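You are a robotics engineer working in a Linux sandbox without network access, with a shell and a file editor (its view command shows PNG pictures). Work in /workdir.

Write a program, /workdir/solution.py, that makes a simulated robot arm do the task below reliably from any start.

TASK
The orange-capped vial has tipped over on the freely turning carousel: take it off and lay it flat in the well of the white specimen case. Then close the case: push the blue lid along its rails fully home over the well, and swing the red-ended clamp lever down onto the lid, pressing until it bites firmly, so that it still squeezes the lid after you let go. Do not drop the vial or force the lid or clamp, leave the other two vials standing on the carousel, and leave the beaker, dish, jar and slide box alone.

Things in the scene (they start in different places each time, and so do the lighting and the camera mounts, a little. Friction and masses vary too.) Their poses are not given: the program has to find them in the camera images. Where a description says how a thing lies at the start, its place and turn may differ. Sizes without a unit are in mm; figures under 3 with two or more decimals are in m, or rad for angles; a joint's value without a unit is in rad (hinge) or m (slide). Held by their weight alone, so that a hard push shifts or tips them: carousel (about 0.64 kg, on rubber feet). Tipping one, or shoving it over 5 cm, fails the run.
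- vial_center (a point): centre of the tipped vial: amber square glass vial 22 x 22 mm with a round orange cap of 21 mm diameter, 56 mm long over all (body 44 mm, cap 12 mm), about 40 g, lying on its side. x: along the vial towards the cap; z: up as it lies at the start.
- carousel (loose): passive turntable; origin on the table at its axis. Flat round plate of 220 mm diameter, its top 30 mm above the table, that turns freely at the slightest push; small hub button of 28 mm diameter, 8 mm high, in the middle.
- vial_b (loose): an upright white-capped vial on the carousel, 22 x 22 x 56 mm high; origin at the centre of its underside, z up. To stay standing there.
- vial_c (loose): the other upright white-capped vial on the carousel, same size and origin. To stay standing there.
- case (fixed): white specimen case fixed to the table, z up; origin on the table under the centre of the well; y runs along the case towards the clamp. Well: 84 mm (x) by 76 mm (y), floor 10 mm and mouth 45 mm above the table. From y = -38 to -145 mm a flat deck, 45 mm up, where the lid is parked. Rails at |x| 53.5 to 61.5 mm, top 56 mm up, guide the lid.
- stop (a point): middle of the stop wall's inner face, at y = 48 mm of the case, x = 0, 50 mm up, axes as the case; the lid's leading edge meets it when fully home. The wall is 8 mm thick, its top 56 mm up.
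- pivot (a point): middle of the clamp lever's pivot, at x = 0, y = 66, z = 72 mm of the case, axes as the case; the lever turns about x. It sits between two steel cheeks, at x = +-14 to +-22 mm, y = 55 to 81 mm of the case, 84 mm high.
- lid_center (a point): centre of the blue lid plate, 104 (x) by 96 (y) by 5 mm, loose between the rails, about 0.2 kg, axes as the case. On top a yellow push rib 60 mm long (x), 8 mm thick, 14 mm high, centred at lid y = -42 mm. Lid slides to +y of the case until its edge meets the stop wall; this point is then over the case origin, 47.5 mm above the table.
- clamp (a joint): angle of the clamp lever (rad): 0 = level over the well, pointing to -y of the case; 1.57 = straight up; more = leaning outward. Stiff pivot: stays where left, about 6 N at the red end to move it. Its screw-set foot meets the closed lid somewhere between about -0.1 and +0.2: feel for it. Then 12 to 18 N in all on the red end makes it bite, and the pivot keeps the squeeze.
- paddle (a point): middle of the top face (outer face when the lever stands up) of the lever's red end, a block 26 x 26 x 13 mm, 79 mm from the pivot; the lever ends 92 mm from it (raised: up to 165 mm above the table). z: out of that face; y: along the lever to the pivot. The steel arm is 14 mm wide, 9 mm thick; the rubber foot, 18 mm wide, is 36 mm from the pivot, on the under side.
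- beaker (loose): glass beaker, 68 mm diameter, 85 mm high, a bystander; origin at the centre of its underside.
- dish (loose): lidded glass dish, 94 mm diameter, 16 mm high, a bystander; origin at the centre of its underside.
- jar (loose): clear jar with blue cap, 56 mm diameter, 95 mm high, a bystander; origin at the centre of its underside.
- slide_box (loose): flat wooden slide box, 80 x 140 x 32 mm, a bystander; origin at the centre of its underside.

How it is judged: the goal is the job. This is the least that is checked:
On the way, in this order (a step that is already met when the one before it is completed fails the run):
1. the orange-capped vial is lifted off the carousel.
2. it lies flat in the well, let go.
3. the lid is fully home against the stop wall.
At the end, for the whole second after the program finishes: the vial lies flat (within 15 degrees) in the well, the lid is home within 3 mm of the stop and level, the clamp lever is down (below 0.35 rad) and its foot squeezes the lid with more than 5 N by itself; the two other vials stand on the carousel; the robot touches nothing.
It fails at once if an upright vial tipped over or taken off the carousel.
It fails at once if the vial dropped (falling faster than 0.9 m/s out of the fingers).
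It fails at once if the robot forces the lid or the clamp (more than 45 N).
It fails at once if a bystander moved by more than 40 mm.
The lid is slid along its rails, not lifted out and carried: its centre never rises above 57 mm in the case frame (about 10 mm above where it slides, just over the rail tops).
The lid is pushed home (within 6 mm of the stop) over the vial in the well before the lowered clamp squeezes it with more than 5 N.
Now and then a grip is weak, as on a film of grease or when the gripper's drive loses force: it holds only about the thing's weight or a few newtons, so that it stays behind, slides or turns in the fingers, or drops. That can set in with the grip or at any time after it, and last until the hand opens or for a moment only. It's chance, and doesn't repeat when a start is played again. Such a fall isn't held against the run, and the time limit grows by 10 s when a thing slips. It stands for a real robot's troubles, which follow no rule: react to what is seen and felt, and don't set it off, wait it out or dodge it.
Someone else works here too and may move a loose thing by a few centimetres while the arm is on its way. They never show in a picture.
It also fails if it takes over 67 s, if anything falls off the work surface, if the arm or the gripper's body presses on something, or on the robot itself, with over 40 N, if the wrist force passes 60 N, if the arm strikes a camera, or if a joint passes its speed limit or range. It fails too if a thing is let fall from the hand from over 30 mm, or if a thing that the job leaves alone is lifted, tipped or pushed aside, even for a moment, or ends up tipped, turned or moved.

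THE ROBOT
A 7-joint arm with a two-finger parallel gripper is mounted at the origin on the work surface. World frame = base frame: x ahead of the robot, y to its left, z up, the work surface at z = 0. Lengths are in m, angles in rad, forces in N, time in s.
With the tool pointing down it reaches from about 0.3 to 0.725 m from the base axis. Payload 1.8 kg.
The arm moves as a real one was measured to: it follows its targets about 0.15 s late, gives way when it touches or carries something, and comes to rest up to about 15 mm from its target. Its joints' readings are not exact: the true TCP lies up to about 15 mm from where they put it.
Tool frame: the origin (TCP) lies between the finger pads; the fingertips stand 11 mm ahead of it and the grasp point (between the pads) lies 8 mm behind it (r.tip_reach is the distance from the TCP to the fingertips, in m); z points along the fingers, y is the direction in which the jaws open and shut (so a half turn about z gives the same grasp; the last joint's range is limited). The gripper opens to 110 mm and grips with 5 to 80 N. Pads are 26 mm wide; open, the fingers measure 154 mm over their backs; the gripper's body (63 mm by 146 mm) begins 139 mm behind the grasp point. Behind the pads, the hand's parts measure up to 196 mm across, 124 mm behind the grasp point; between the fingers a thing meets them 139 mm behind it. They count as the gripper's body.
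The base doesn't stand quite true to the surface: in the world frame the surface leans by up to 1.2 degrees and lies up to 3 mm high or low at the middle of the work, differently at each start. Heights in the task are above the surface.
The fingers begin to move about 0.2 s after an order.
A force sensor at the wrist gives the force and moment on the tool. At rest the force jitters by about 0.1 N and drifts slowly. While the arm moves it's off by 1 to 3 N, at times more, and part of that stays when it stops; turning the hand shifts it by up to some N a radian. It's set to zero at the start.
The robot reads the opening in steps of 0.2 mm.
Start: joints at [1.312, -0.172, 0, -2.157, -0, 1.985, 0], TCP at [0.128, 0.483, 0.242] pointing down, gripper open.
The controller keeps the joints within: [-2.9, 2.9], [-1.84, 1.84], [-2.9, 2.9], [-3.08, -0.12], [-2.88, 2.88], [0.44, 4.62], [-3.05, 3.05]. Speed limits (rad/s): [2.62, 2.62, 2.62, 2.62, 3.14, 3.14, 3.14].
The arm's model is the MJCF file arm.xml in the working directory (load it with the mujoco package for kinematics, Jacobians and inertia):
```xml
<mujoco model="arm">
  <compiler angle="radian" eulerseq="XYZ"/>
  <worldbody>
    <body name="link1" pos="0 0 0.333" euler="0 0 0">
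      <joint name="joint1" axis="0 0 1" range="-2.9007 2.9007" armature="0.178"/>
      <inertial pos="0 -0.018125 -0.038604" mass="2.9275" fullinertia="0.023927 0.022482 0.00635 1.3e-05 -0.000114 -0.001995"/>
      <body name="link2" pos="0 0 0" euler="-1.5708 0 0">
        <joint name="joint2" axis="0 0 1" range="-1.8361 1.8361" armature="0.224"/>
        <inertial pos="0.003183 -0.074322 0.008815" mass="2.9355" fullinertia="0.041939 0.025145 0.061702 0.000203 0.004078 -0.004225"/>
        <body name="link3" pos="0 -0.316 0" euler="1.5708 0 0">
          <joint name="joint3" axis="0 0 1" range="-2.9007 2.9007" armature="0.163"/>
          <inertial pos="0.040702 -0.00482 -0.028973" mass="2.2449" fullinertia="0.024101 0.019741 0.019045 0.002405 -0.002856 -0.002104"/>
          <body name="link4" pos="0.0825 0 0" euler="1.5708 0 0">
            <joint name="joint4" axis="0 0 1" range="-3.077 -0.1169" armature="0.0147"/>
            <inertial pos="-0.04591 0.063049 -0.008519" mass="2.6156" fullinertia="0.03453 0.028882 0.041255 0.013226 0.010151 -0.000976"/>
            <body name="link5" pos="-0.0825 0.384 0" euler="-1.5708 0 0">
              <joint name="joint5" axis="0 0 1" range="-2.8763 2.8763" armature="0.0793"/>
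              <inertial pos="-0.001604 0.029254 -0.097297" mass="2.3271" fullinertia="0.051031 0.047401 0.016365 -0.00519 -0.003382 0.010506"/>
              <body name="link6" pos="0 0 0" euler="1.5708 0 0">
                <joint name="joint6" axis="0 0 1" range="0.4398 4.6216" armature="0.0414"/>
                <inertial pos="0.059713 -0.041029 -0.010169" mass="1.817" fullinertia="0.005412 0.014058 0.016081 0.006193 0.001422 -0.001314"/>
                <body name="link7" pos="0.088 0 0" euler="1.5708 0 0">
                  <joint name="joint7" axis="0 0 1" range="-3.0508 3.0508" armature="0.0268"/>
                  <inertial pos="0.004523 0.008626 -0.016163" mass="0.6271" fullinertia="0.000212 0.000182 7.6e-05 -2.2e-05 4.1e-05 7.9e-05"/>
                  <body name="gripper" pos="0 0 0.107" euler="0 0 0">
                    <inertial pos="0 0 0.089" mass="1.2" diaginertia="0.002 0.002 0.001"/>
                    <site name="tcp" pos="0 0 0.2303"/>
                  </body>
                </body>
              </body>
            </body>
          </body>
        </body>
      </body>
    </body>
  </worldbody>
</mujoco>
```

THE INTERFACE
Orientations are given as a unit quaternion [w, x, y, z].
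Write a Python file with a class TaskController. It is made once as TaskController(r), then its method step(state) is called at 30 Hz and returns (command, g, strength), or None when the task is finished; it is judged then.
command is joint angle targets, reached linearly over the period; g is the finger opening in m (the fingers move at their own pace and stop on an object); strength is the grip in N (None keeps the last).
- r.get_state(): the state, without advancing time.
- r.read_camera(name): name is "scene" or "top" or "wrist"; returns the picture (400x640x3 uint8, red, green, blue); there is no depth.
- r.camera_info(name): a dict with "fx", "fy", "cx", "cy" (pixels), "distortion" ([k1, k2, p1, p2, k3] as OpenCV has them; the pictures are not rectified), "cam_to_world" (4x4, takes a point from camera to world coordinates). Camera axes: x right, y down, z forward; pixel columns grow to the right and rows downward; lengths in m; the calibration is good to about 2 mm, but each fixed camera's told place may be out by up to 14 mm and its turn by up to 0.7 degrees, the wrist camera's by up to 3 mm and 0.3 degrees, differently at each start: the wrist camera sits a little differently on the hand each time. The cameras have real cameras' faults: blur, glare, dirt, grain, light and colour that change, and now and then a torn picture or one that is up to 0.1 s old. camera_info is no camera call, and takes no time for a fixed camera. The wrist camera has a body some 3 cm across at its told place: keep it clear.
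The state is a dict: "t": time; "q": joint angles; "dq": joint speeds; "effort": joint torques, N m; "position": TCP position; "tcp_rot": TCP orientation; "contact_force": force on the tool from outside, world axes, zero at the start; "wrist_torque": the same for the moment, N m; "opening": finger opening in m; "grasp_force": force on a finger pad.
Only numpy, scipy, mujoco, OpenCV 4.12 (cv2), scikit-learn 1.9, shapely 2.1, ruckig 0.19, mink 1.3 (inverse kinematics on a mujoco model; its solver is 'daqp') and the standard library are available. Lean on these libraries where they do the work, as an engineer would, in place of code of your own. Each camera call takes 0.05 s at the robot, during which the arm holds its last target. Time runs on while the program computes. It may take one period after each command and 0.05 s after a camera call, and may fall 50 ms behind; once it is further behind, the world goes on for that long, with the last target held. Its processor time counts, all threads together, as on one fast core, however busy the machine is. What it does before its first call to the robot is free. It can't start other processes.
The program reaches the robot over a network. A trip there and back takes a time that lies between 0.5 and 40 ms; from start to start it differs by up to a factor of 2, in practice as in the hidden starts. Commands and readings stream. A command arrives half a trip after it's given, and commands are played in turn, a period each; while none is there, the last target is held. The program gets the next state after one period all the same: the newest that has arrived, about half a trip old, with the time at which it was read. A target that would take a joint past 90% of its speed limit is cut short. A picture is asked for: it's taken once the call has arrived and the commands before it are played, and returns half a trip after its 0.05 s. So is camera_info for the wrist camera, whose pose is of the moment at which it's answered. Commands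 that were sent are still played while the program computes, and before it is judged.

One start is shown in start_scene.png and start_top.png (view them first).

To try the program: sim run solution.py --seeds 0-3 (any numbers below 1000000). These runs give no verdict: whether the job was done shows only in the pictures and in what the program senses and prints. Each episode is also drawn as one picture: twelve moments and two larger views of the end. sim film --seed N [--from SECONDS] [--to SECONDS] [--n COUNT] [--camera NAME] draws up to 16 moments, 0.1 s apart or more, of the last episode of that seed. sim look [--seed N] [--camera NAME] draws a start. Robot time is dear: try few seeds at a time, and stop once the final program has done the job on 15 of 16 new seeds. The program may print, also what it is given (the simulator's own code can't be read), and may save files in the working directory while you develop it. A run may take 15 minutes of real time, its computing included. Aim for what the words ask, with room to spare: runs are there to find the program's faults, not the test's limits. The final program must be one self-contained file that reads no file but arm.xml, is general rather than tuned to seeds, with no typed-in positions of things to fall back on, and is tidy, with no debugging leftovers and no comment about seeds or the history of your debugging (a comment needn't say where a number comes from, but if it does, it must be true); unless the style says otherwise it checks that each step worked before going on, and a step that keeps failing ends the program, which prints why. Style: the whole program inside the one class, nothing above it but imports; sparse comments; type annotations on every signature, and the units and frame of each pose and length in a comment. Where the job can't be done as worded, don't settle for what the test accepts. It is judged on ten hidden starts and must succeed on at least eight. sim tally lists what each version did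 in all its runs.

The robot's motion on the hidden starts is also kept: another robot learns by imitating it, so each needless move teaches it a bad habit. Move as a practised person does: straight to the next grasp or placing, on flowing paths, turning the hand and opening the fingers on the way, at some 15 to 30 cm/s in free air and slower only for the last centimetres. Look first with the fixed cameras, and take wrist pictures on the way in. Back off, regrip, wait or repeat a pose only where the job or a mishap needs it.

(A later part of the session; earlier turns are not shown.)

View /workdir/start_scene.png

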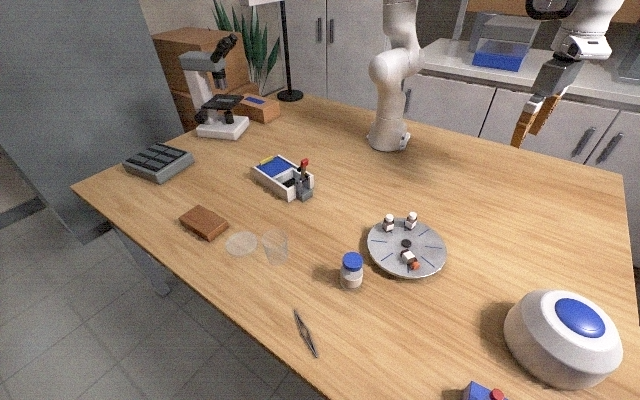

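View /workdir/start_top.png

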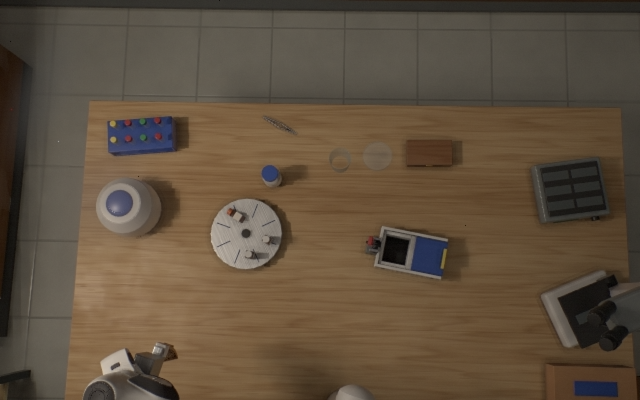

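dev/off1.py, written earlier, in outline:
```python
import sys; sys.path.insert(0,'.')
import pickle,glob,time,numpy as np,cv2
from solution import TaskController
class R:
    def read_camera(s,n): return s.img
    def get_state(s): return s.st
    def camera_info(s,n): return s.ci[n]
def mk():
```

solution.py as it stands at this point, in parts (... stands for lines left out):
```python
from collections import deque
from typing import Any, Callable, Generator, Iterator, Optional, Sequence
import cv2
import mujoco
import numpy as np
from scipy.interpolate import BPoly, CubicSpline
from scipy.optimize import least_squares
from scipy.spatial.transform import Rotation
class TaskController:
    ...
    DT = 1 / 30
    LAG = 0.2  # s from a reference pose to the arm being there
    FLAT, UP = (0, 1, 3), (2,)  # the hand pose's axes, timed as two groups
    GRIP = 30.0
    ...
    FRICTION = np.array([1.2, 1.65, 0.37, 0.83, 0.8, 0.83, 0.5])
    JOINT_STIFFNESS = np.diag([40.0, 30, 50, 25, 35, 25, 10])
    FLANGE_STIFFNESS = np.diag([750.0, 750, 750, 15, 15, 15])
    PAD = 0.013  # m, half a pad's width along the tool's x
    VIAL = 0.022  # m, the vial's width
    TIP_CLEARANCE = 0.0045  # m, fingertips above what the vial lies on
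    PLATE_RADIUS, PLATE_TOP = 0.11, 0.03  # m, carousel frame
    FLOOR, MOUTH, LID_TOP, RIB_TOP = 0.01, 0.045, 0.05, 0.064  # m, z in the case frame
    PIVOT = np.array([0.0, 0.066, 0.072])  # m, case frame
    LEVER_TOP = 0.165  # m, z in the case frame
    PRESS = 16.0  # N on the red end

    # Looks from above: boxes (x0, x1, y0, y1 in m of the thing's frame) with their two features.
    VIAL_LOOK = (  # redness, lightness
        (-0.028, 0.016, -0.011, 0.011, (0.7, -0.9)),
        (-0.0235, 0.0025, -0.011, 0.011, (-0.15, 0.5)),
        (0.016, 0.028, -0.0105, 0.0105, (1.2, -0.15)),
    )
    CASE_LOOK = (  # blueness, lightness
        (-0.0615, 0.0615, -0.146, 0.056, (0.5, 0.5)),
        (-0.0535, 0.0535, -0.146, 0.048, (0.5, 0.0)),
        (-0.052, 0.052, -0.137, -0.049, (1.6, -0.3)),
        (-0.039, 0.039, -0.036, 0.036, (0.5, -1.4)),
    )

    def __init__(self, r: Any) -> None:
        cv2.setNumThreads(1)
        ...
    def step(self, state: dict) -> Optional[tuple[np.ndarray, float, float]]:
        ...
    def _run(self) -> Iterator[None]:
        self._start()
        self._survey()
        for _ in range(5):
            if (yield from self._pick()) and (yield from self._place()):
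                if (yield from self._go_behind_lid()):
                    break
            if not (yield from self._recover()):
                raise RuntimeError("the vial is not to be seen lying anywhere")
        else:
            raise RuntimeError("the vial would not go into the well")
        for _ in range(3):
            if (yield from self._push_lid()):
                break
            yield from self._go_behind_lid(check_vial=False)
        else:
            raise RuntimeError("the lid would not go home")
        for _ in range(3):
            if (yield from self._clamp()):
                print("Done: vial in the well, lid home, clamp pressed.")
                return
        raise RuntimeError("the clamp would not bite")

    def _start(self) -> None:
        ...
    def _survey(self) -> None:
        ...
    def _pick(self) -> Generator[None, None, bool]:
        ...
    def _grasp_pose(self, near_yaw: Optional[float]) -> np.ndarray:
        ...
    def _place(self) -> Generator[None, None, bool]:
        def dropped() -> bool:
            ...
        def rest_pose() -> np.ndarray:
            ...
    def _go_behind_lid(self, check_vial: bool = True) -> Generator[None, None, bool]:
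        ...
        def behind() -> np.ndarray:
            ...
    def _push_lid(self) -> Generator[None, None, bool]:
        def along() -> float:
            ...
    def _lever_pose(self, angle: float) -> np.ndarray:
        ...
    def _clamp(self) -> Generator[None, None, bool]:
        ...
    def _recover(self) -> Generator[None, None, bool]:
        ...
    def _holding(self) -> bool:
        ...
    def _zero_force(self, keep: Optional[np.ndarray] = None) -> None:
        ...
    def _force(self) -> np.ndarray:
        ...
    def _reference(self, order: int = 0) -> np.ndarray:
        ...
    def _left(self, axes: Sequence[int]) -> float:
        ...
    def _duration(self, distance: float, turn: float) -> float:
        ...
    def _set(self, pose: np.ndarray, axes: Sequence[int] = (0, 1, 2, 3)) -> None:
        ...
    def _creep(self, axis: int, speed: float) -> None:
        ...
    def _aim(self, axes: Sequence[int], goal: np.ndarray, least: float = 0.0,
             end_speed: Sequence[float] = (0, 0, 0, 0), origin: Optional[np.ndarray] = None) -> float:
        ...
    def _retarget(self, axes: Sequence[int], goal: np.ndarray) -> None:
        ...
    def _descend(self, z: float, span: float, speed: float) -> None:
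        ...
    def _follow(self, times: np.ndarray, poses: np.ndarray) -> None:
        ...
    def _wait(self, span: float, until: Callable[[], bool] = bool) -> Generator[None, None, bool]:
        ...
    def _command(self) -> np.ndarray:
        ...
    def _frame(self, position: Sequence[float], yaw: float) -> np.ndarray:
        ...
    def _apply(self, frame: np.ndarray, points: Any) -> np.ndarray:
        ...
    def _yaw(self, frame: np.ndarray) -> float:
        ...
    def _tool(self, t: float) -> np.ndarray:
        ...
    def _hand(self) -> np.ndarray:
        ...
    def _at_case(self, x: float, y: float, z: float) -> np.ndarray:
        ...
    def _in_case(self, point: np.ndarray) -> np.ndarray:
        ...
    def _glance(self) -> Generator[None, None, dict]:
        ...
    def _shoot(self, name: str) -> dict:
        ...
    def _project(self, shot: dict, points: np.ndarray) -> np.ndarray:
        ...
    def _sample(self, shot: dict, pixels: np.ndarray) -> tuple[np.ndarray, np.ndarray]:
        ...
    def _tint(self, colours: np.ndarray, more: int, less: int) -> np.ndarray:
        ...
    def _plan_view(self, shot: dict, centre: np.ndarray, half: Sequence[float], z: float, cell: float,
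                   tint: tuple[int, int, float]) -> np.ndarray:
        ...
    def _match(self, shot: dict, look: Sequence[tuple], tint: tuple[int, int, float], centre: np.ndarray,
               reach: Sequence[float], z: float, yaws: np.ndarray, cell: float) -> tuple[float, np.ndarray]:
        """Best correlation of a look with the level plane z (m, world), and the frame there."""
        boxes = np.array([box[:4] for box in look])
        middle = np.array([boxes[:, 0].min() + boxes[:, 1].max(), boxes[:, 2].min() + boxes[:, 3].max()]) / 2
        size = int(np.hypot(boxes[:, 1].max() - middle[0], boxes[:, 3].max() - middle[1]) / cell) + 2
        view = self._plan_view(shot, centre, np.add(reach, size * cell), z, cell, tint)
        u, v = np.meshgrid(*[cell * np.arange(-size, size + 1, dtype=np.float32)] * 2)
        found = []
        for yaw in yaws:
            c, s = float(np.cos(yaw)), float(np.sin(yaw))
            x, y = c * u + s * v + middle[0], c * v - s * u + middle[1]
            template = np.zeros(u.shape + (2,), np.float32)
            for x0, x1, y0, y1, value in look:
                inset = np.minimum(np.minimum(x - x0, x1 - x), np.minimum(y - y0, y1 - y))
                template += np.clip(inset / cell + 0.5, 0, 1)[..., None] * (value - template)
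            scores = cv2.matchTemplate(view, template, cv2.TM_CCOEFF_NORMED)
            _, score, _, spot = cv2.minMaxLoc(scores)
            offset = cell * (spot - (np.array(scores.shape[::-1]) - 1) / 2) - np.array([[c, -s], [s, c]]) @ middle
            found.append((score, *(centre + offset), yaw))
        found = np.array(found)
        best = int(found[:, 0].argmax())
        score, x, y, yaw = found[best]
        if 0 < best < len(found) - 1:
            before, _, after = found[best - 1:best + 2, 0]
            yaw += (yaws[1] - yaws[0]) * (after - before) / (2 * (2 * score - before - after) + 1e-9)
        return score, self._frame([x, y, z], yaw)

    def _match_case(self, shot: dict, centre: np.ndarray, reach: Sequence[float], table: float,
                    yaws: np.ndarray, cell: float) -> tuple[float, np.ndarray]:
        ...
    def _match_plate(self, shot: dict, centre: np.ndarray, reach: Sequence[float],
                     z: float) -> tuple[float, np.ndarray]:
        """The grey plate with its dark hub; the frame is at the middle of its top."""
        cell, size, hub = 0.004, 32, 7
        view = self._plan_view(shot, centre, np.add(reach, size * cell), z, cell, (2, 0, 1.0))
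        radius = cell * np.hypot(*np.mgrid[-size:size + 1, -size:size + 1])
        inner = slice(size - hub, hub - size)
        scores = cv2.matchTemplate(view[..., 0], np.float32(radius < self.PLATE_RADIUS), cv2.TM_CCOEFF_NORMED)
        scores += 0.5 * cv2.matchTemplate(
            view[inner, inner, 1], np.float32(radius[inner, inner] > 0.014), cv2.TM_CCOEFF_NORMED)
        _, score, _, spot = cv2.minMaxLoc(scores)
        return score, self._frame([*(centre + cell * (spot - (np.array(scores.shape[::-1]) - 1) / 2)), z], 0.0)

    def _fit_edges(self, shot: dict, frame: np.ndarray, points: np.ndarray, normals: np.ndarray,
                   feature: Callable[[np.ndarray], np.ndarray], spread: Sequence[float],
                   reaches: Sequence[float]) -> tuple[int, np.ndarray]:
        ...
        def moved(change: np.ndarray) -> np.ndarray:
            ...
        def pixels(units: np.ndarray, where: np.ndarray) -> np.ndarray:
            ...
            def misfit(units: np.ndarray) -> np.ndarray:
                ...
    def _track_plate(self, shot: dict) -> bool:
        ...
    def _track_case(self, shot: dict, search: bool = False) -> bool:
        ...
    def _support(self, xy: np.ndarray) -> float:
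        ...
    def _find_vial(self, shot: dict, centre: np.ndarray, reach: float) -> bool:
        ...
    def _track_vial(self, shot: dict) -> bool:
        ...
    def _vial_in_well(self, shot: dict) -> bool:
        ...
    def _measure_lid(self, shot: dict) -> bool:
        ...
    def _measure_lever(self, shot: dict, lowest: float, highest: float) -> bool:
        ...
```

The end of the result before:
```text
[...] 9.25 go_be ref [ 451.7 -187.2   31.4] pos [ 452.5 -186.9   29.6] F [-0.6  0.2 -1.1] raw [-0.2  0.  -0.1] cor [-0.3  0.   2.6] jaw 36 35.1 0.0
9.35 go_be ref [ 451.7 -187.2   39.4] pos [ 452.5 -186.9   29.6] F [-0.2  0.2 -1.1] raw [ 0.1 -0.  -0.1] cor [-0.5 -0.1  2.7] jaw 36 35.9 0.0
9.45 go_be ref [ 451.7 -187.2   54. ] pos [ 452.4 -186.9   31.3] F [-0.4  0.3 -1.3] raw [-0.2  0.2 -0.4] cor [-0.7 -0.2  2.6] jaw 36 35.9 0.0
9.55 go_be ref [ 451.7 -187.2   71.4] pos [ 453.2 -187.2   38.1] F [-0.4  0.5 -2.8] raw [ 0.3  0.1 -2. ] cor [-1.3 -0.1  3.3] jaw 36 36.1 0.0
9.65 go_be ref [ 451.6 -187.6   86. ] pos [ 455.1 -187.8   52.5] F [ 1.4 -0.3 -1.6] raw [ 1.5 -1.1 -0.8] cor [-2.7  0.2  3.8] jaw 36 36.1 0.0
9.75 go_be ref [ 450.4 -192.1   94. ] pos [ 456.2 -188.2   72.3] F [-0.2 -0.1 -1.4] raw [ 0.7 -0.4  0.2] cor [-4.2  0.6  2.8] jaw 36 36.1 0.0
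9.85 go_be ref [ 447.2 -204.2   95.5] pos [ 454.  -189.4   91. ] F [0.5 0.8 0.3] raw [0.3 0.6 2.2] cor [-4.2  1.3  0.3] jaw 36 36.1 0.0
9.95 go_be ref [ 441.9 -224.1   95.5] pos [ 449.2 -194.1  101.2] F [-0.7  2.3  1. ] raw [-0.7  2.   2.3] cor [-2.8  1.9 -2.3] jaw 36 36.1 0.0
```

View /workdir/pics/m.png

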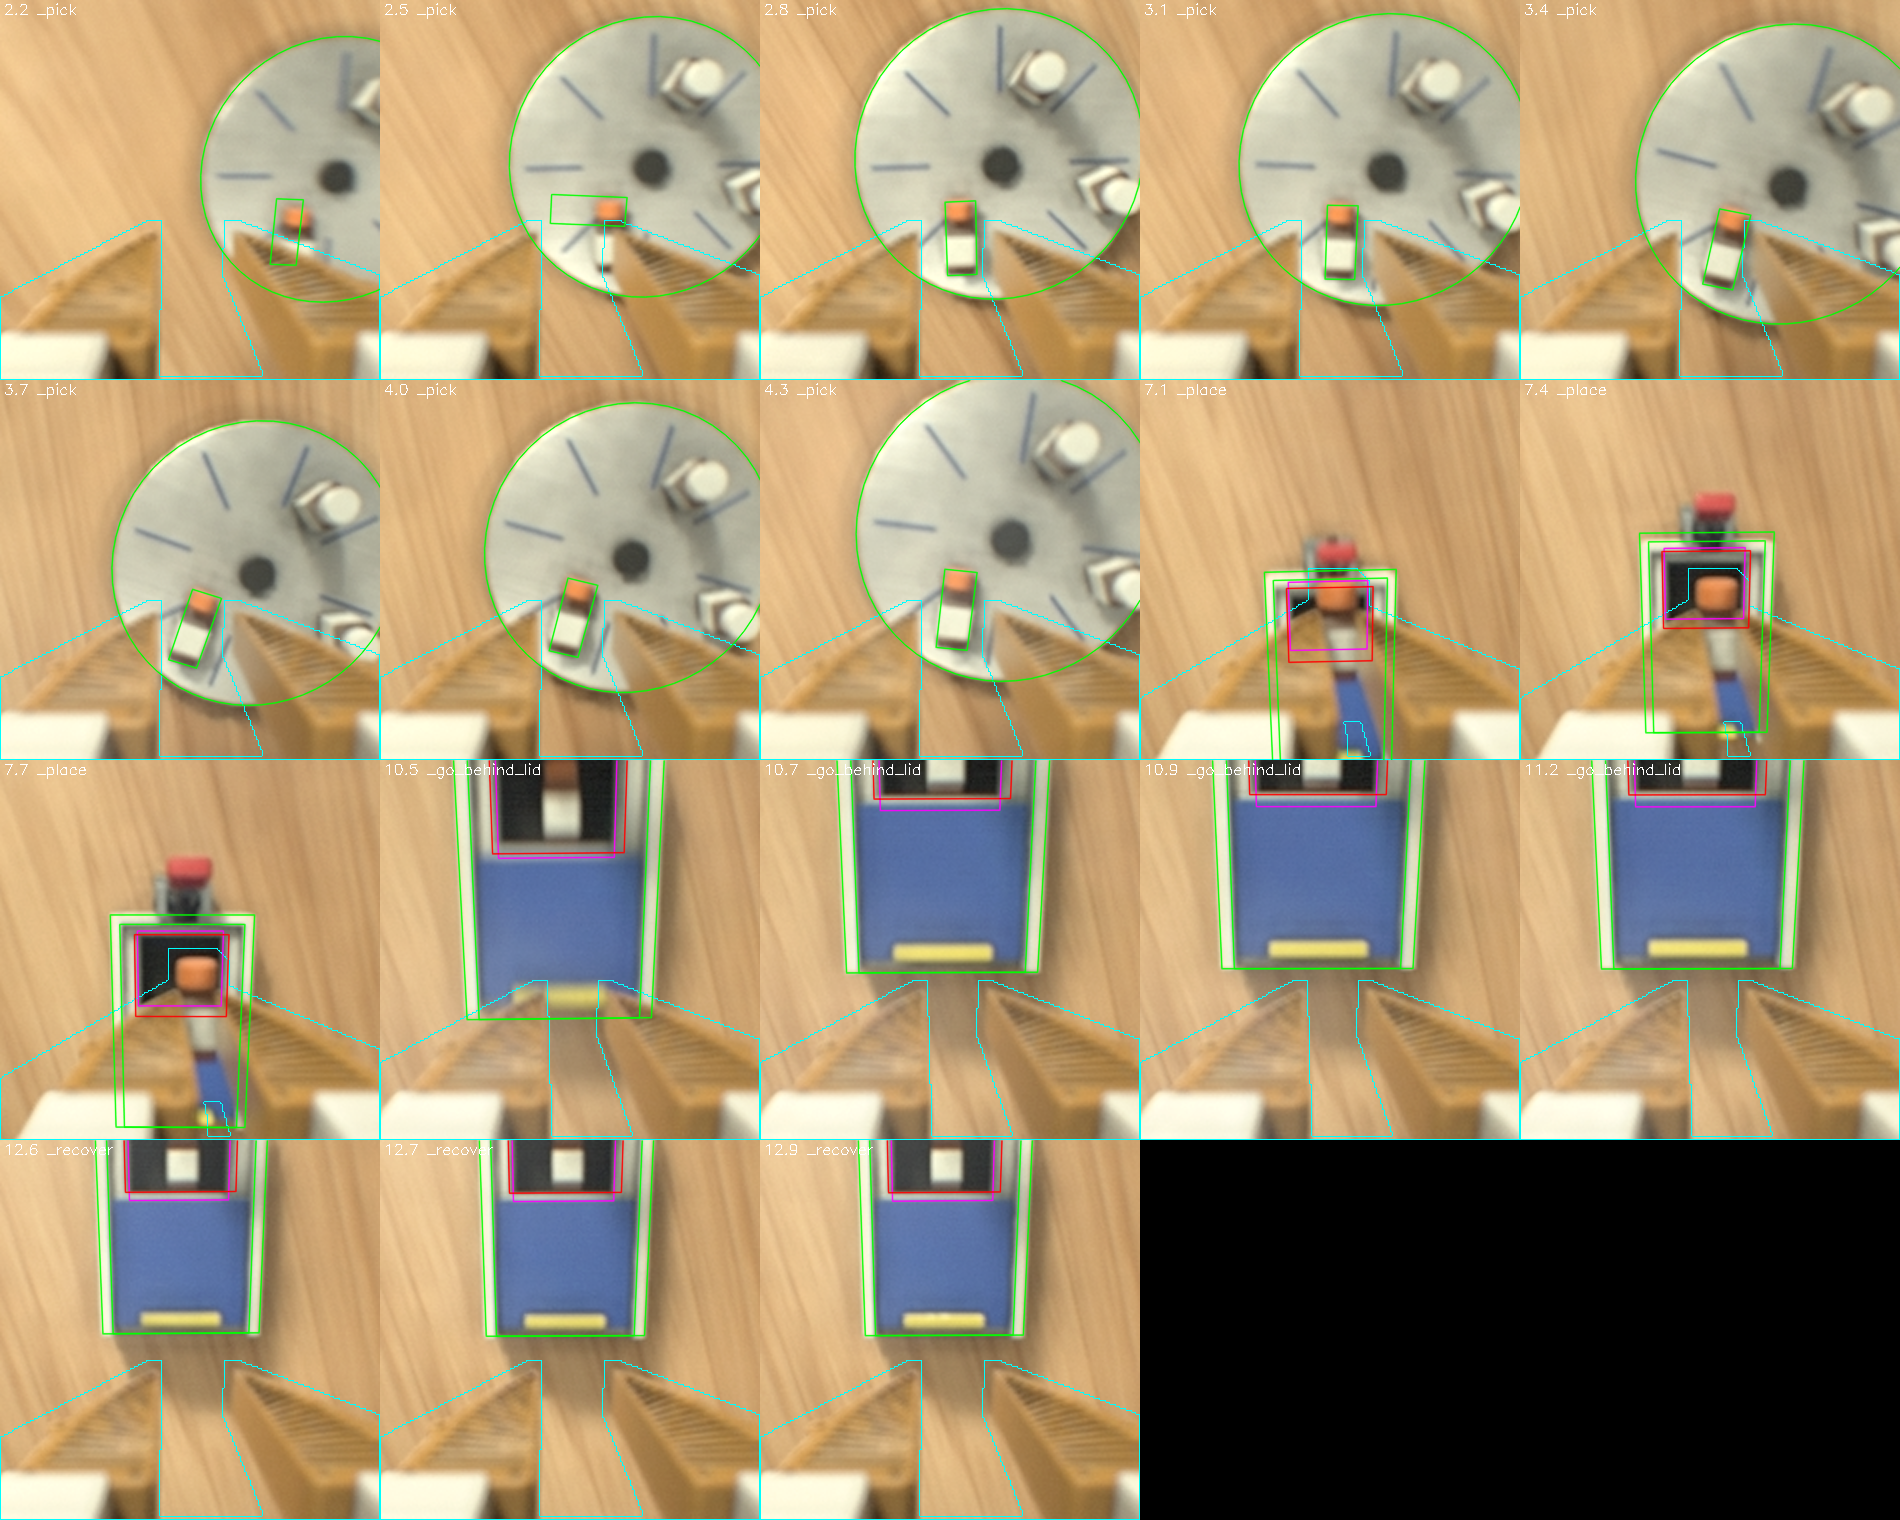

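```bash
cd /workdir; cat > dev/parts.py <<'E'
import sys; sys.path.insert(0,'dev'); sys.path.insert(0,'.')
import off1; from off1 import *
import io,contextlib
np.set_printoptions(precision=2)
def prof(c,sh,F):
    x,y=np.meshgrid(np.arange(-.034,.0341,.003),np.linspace(-.006,.006,5)); col,_=c._sample(sh,c._project(sh,c._apply(F,np.dstack([x,y,x*0+.006])))); col=col.mean(0)
    l=np.log(col.sum(1)+30); print('red',(100*c._tint(col,0,1)).astype(int)); print('lig',(100*(l-l[8])).astype(int))
off1.Q=1
for f in sorted(glob.glob('data/start_*.pk'))[::3]:
    d=pickle.load(open(f,'rb')); r,c=mk(); r.ci={n:d[n+'_i'] for n in('top','wrist')}; r.st=d['st']; r.img=d['top'][0]; c.states.append(r.st); c._start()
    with contextlib.redirect_stdout(io.StringIO()): c._survey()
    prof(c,c._shoot('top'),c.vial)
print()
for f in sorted(glob.glob('data/p1_*.pk')):
    d=pickle.load(open(f,'rb')); P={x['tag']:x for x in d['pics']}; r,c=mk(); r.ci={'top':P['top']['cam'],'wrist':P['w0']['cam']}; r.st=P['top']['st']; r.img=P['top']['img']; c.states.append(r.st); c._start()
    with contextlib.redirect_stdout(io.StringIO()):
        c._survey(); k='car18'; r.st=P[k]['st']; r.img=P[k]['img']; c.states.clear(); sh=c._shoot('wrist'); c._track_vial(sh)
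    prof(c,sh,c.vial)
S=pickle.load(open('data/s0.pk','rb'))['shots']
for i in (8,13):
    sh=S[i]; sh['image']=sh['image'].astype(np.float32); F=sh['ev'][-1][1][1].copy()
    if i==13: F[2,3]-=.006
    prof(c,sh,F)
E
python dev/parts.py
```

```text
red [ 0  2  5  5  2  0  0 -1 -1 -1  0  0  2  8 13 18 17 15 16 13  8  3  0]
lig [ -50  -88  -96  -93  -61  -14    0    0    0    0    0   -2  -36  -86  -99 -103  -68  -41  -41  -43  -41  -35  -29]
red [ 2  3  7  7  3  1  0  0  0  0  0  2  5 11 14 19 19 19 20 19 16 11  6]
lig [ -27  -36  -78  -85  -37   -1    0    0    0    0    0  -12  -60  -95 -100 -103  -70  -48  -49  -54  -65  -70  -68]
red [ 1  2  6  8  7  4  3  2  2  2  2  3  6 10 12 16 20 20 21 19 15 11  6]
lig [-12 -18 -42 -50 -35   0   3   1   0  -1  -2  -7 -38 -59 -56 -61 -58 -39 -37 -35 -44 -73 -84]
red [ 3  6  9  8  4  0  0  0  0  0  0  0  2  8 12 16 14 12 11 10 11 11  5]
lig [-36 -61 -70 -63 -29  -1   0   0   0   0   0   0 -14 -57 -69 -73 -44 -27 -25 -24 -44 -88 -81]
red [-1  0  0  2  3  2  1  1  1  1  1  1  2  4  5  7 12 15 16 15 12  8  4]
lig [  1  -3 -41 -48 -29  -4   3   2   0   0   0  -2 -32 -62 -56 -50 -53 -42 -36 -36 -42 -57 -77]
red [ 0  1  3  3  2  0  0  0  0  0  0  1  2  6  8 12 16 17 18 18 15  9  4]
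lig [ -3  -9 -44 -51 -24  -1   0   0   0   0   0  -2 -40 -79 -78 -77 -65 -45 -42 -43 -49 -50 -40]

red [-1  0  3  4  1  0  0  0 -1  0  0  0  1  5  8 13 16 17 18 18 16 12  5]
lig [-43 -54 -71 -71 -29  -5  -1  -1   0   1   3  -3 -33 -62 -76 -79 -53 -35 -31 -27 -25 -34 -38]
red [ 0  1  5  7  3  1  0  0  0  0  0  0  2  5  8 14 18 20 21 21 18 13  6]
lig [ -8 -28 -73 -70 -25  -2   0   0   0   0   1  -7 -37 -56 -69 -78 -58 -42 -41 -39 -35 -31 -22]
red [-4 -2  2  2 -1 -3 -3 -3 -3 -3 -3 -2  0  4  7 10 14 16 17 15  8  0 -4]
lig [-43 -57 -88 -90 -41  -8  -1   0   0   0  -1  -6 -35 -84 -90 -95 -74 -53 -50 -50 -44 -36 -27]
red [ 0  1  7  7  2  0  0  0  0  0  0  0  2  5  7 10 16 18 20 19 15  8  2]
lig [-11 -33 -77 -76 -29  -2   0   0   0   0   0  -2 -33 -60 -76 -76 -55 -36 -34 -33 -27 -29 -30]
red [-4  2  9  6  0 -1  0  0  0  0  0  1  8 17 14 15 17 19 20 20 21  4 -2]
lig [ -26  -31  -89  -71  -43   -7    1    0    0   -1   -2   -5  -46 -111 -103 -100  -85  -79  -82  -86 -124 -158 -107]
```

```bash
cd /workdir; python - <<'E'
s=open('solution.py').read()
a=s.index("    VIAL_LOOK = ("); b=s.index("        (-0.0615, 0.0615, -0.146")
s=s[:a]+'''    VIAL_LOOK = (  # redness, lightness
        (-0.028, 0.016, -0.011, 0.011, (0.4, -0.8)),
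        (-0.0225, 0.002, -0.011, 0.011, (0.0, 0.0)),
        (0.016, 0.028, -0.0105, 0.0105, (0.8, -0.4)),
    )
    CASE_LOOK = (  # blueness, lightness
        (-0.08, 0.08, -0.165, 0.075, (0.0, 0.0)),
'''+s[b:]
a=s.index("            template = np.zeros(u.shape"); b=s.index("            _, score, _, spot = cv2.minMaxLoc(scores)\n            offset")
s=s[:a]+'''            template, weight = np.zeros(u.shape + (2,), np.float32), np.zeros_like(u)
            for x0, x1, y0, y1, value in look:
                inset = np.minimum(np.minimum(x - x0, x1 - x), np.minimum(y - y0, y1 - y))
                cover = np.clip(inset / cell + 0.5, 0, 1)
                template += cover[..., None] * (np.float32(value) - template)
                weight = np.maximum(weight, cover)
            template /= np.maximum(weight, 1e-3)[..., None]
            weight /= weight.sum()
            template -= (template * weight[..., None]).sum((0, 1))
            kernel = template * weight[..., None]
            # Correlation inside the outline only, so that what lies around does not matter.
            means = [cv2.matchTemplate(plane, weight, cv2.TM_CCORR) for plane in planes]
            variance = means[2] - means[0]**2 - means[1]**2 + 0.01
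            scores = cv2.matchTemplate(view, kernel, cv2.TM_CCORR) / np.sqrt(variance * (kernel * template).sum())
'''+s[b:]
s=s.replace('''        found = []
        for yaw in yaws:''','''        planes = [*cv2.split(view), (view**2).sum(2)]
        found = []
        for yaw in yaws:''')
open('solution.py','w').write(s)
E
python dev/off1.py; cat > dev/revial.py <<'E'
import sys; sys.path.insert(0,'dev')
import off1; from off1 import *
off1.Q=1
for n in sys.argv[1:]:
  d=pickle.load(open(f'data/s{n}.pk','rb'))
  for sh in d['shots'][1:]:
    r,c=mk(); sh['image']=sh['image'].astype(np.float32); c.case=sh['case'];c.plate=sh['plate'];c.vial=sh['vial'];c.plate_heights=[c.plate[2,3]]
    print(sh['phase'],end='')
    if sh['phase']=='_pick': print(c._find_vial(sh,c.plate[:2,3],.1))
    elif sh['phase']=='_go_behind_lid': print(c._vial_in_well(sh))
    elif sh['phase']=='_recover': print(c._find_vial(sh,sh['states'][-1]['position'][:2],.25))
    else: print()
E
python dev/revial.py 0
```

```text
   _match_plate 1.4 [0.544 0.316 0.03 ] 0.0 [0. 0.] 11ms;_pick
Traceback (most recent call last):
  File "/workdir/dev/off1.py", line 20, in <module>
    d=pickle.load(open(f,'rb')); r,c=mk(); r.ci={n:d[n+'_i'] for n in('top','wrist')}; r.st=d['st']; r.img=d['top'][0]; c.states.append(r.st); c._start(); c._survey(); print()
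                                                                                                                                                           ~~~~~~~~~^^
  File "/workdir/solution.py", line 119, in _survey
    score, self.case = self._match_case(shot, middle, reach, 0.0, np.arange(0, 6.28, 0.14), 0.007)
                       ~~~~~~~~~~~~~~~~^^^^^^^^^^^^^^^^^^^^^^^^^^^^^^^^^^^^^^^^^^^^^^^^^^^^^^^^^^^
  File "/workdir/solution.py", line 597, in _match_case
    score, frame = self._match(shot, self.CASE_LOOK, (2, 0, 2.0), centre, reach, table + self.LID_TOP, yaws, cell)
                   ~~~~~~~~~~~^^^^^^^^^^^^^^^^^^^^^^^^^^^^^^^^^^^^^^^^^^^^^^^^^^^^^^^^^^^^^^^^^^^^^^^^^^^^^^^^^^^^
  File "/workdir/dev/off1.py", line 14, in w
    t=time.time();v=_f(*a,**k); print('  ',_n,round(v[0],2),v[1][:3,3],round(np.degrees(c._yaw(v[1])),1),np.degrees(v[1][:2,2]).round(1),f'{(time.time()-t)*1000:.0f}ms',end=';' if Q else '\n'); return v
                    ~~^^^^^^^^
  File "/workdir/solution.py", line 581, in _match
    means = [cv2.matchTemplate(plane, weight, cv2.TM_CCORR) for plane in planes]
             ~~~~~~~~~~~~~~~~~^^^^^^^^^^^^^^^^^^^^^^^^^^^^^
cv2.error: OpenCV(4.12.0) /io/opencv/modules/imgproc/src/templmatch.cpp:1168: error: (-215:Assertion failed) (depth == CV_8U || depth == CV_32F) && type == _templ.type() && _img.dims() <= 2 in function 'matchTemplate'

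Traceback (most recent call last):
  File "/workdir/dev/revial.py", line 9, in <module>
    if sh['phase']=='_pick': print(c._find_vial(sh,c.plate[:2,3],.1))
                                   ~~~~~~~~~~~~^^^^^^^^^^^^^^^^^^^^^
  File "/workdir/solution.py", line 713, in _find_vial
    _, rough = self._match(shot, self.VIAL_LOOK, tint, centre, (reach, reach), self._support(centre) + seen,
               ~~~~~~~~~~~^^^^^^^^^^^^^^^^^^^^^^^^^^^^^^^^^^^^^^^^^^^^^^^^^^^^^^^^^^^^^^^^^^^^^^^^^^^^^^^^^^
  File "/workdir/dev/off1.py", line 14, in w
    t=time.time();v=_f(*a,**k); print('  ',_n,round(v[0],2),v[1][:3,3],round(np.degrees(c._yaw(v[1])),1),np.degrees(v[1][:2,2]).round(1),f'{(time.time()-t)*1000:.0f}ms',end=';' if Q else '\n'); return v
                    ~~^^^^^^^^
  File "/workdir/solution.py", line 581, in _match
    means = [cv2.matchTemplate(plane, weight, cv2.TM_CCORR) for plane in planes]
             ~~~~~~~~~~~~~~~~~^^^^^^^^^^^^^^^^^^^^^^^^^^^^^
cv2.error: OpenCV(4.12.0) /io/opencv/modules/imgproc/src/templmatch.cpp:1168: error: (-215:Assertion failed) (depth == CV_8U || depth == CV_32F) && type == _templ.type() && _img.dims() <= 2 in function 'matchTemplate'
```

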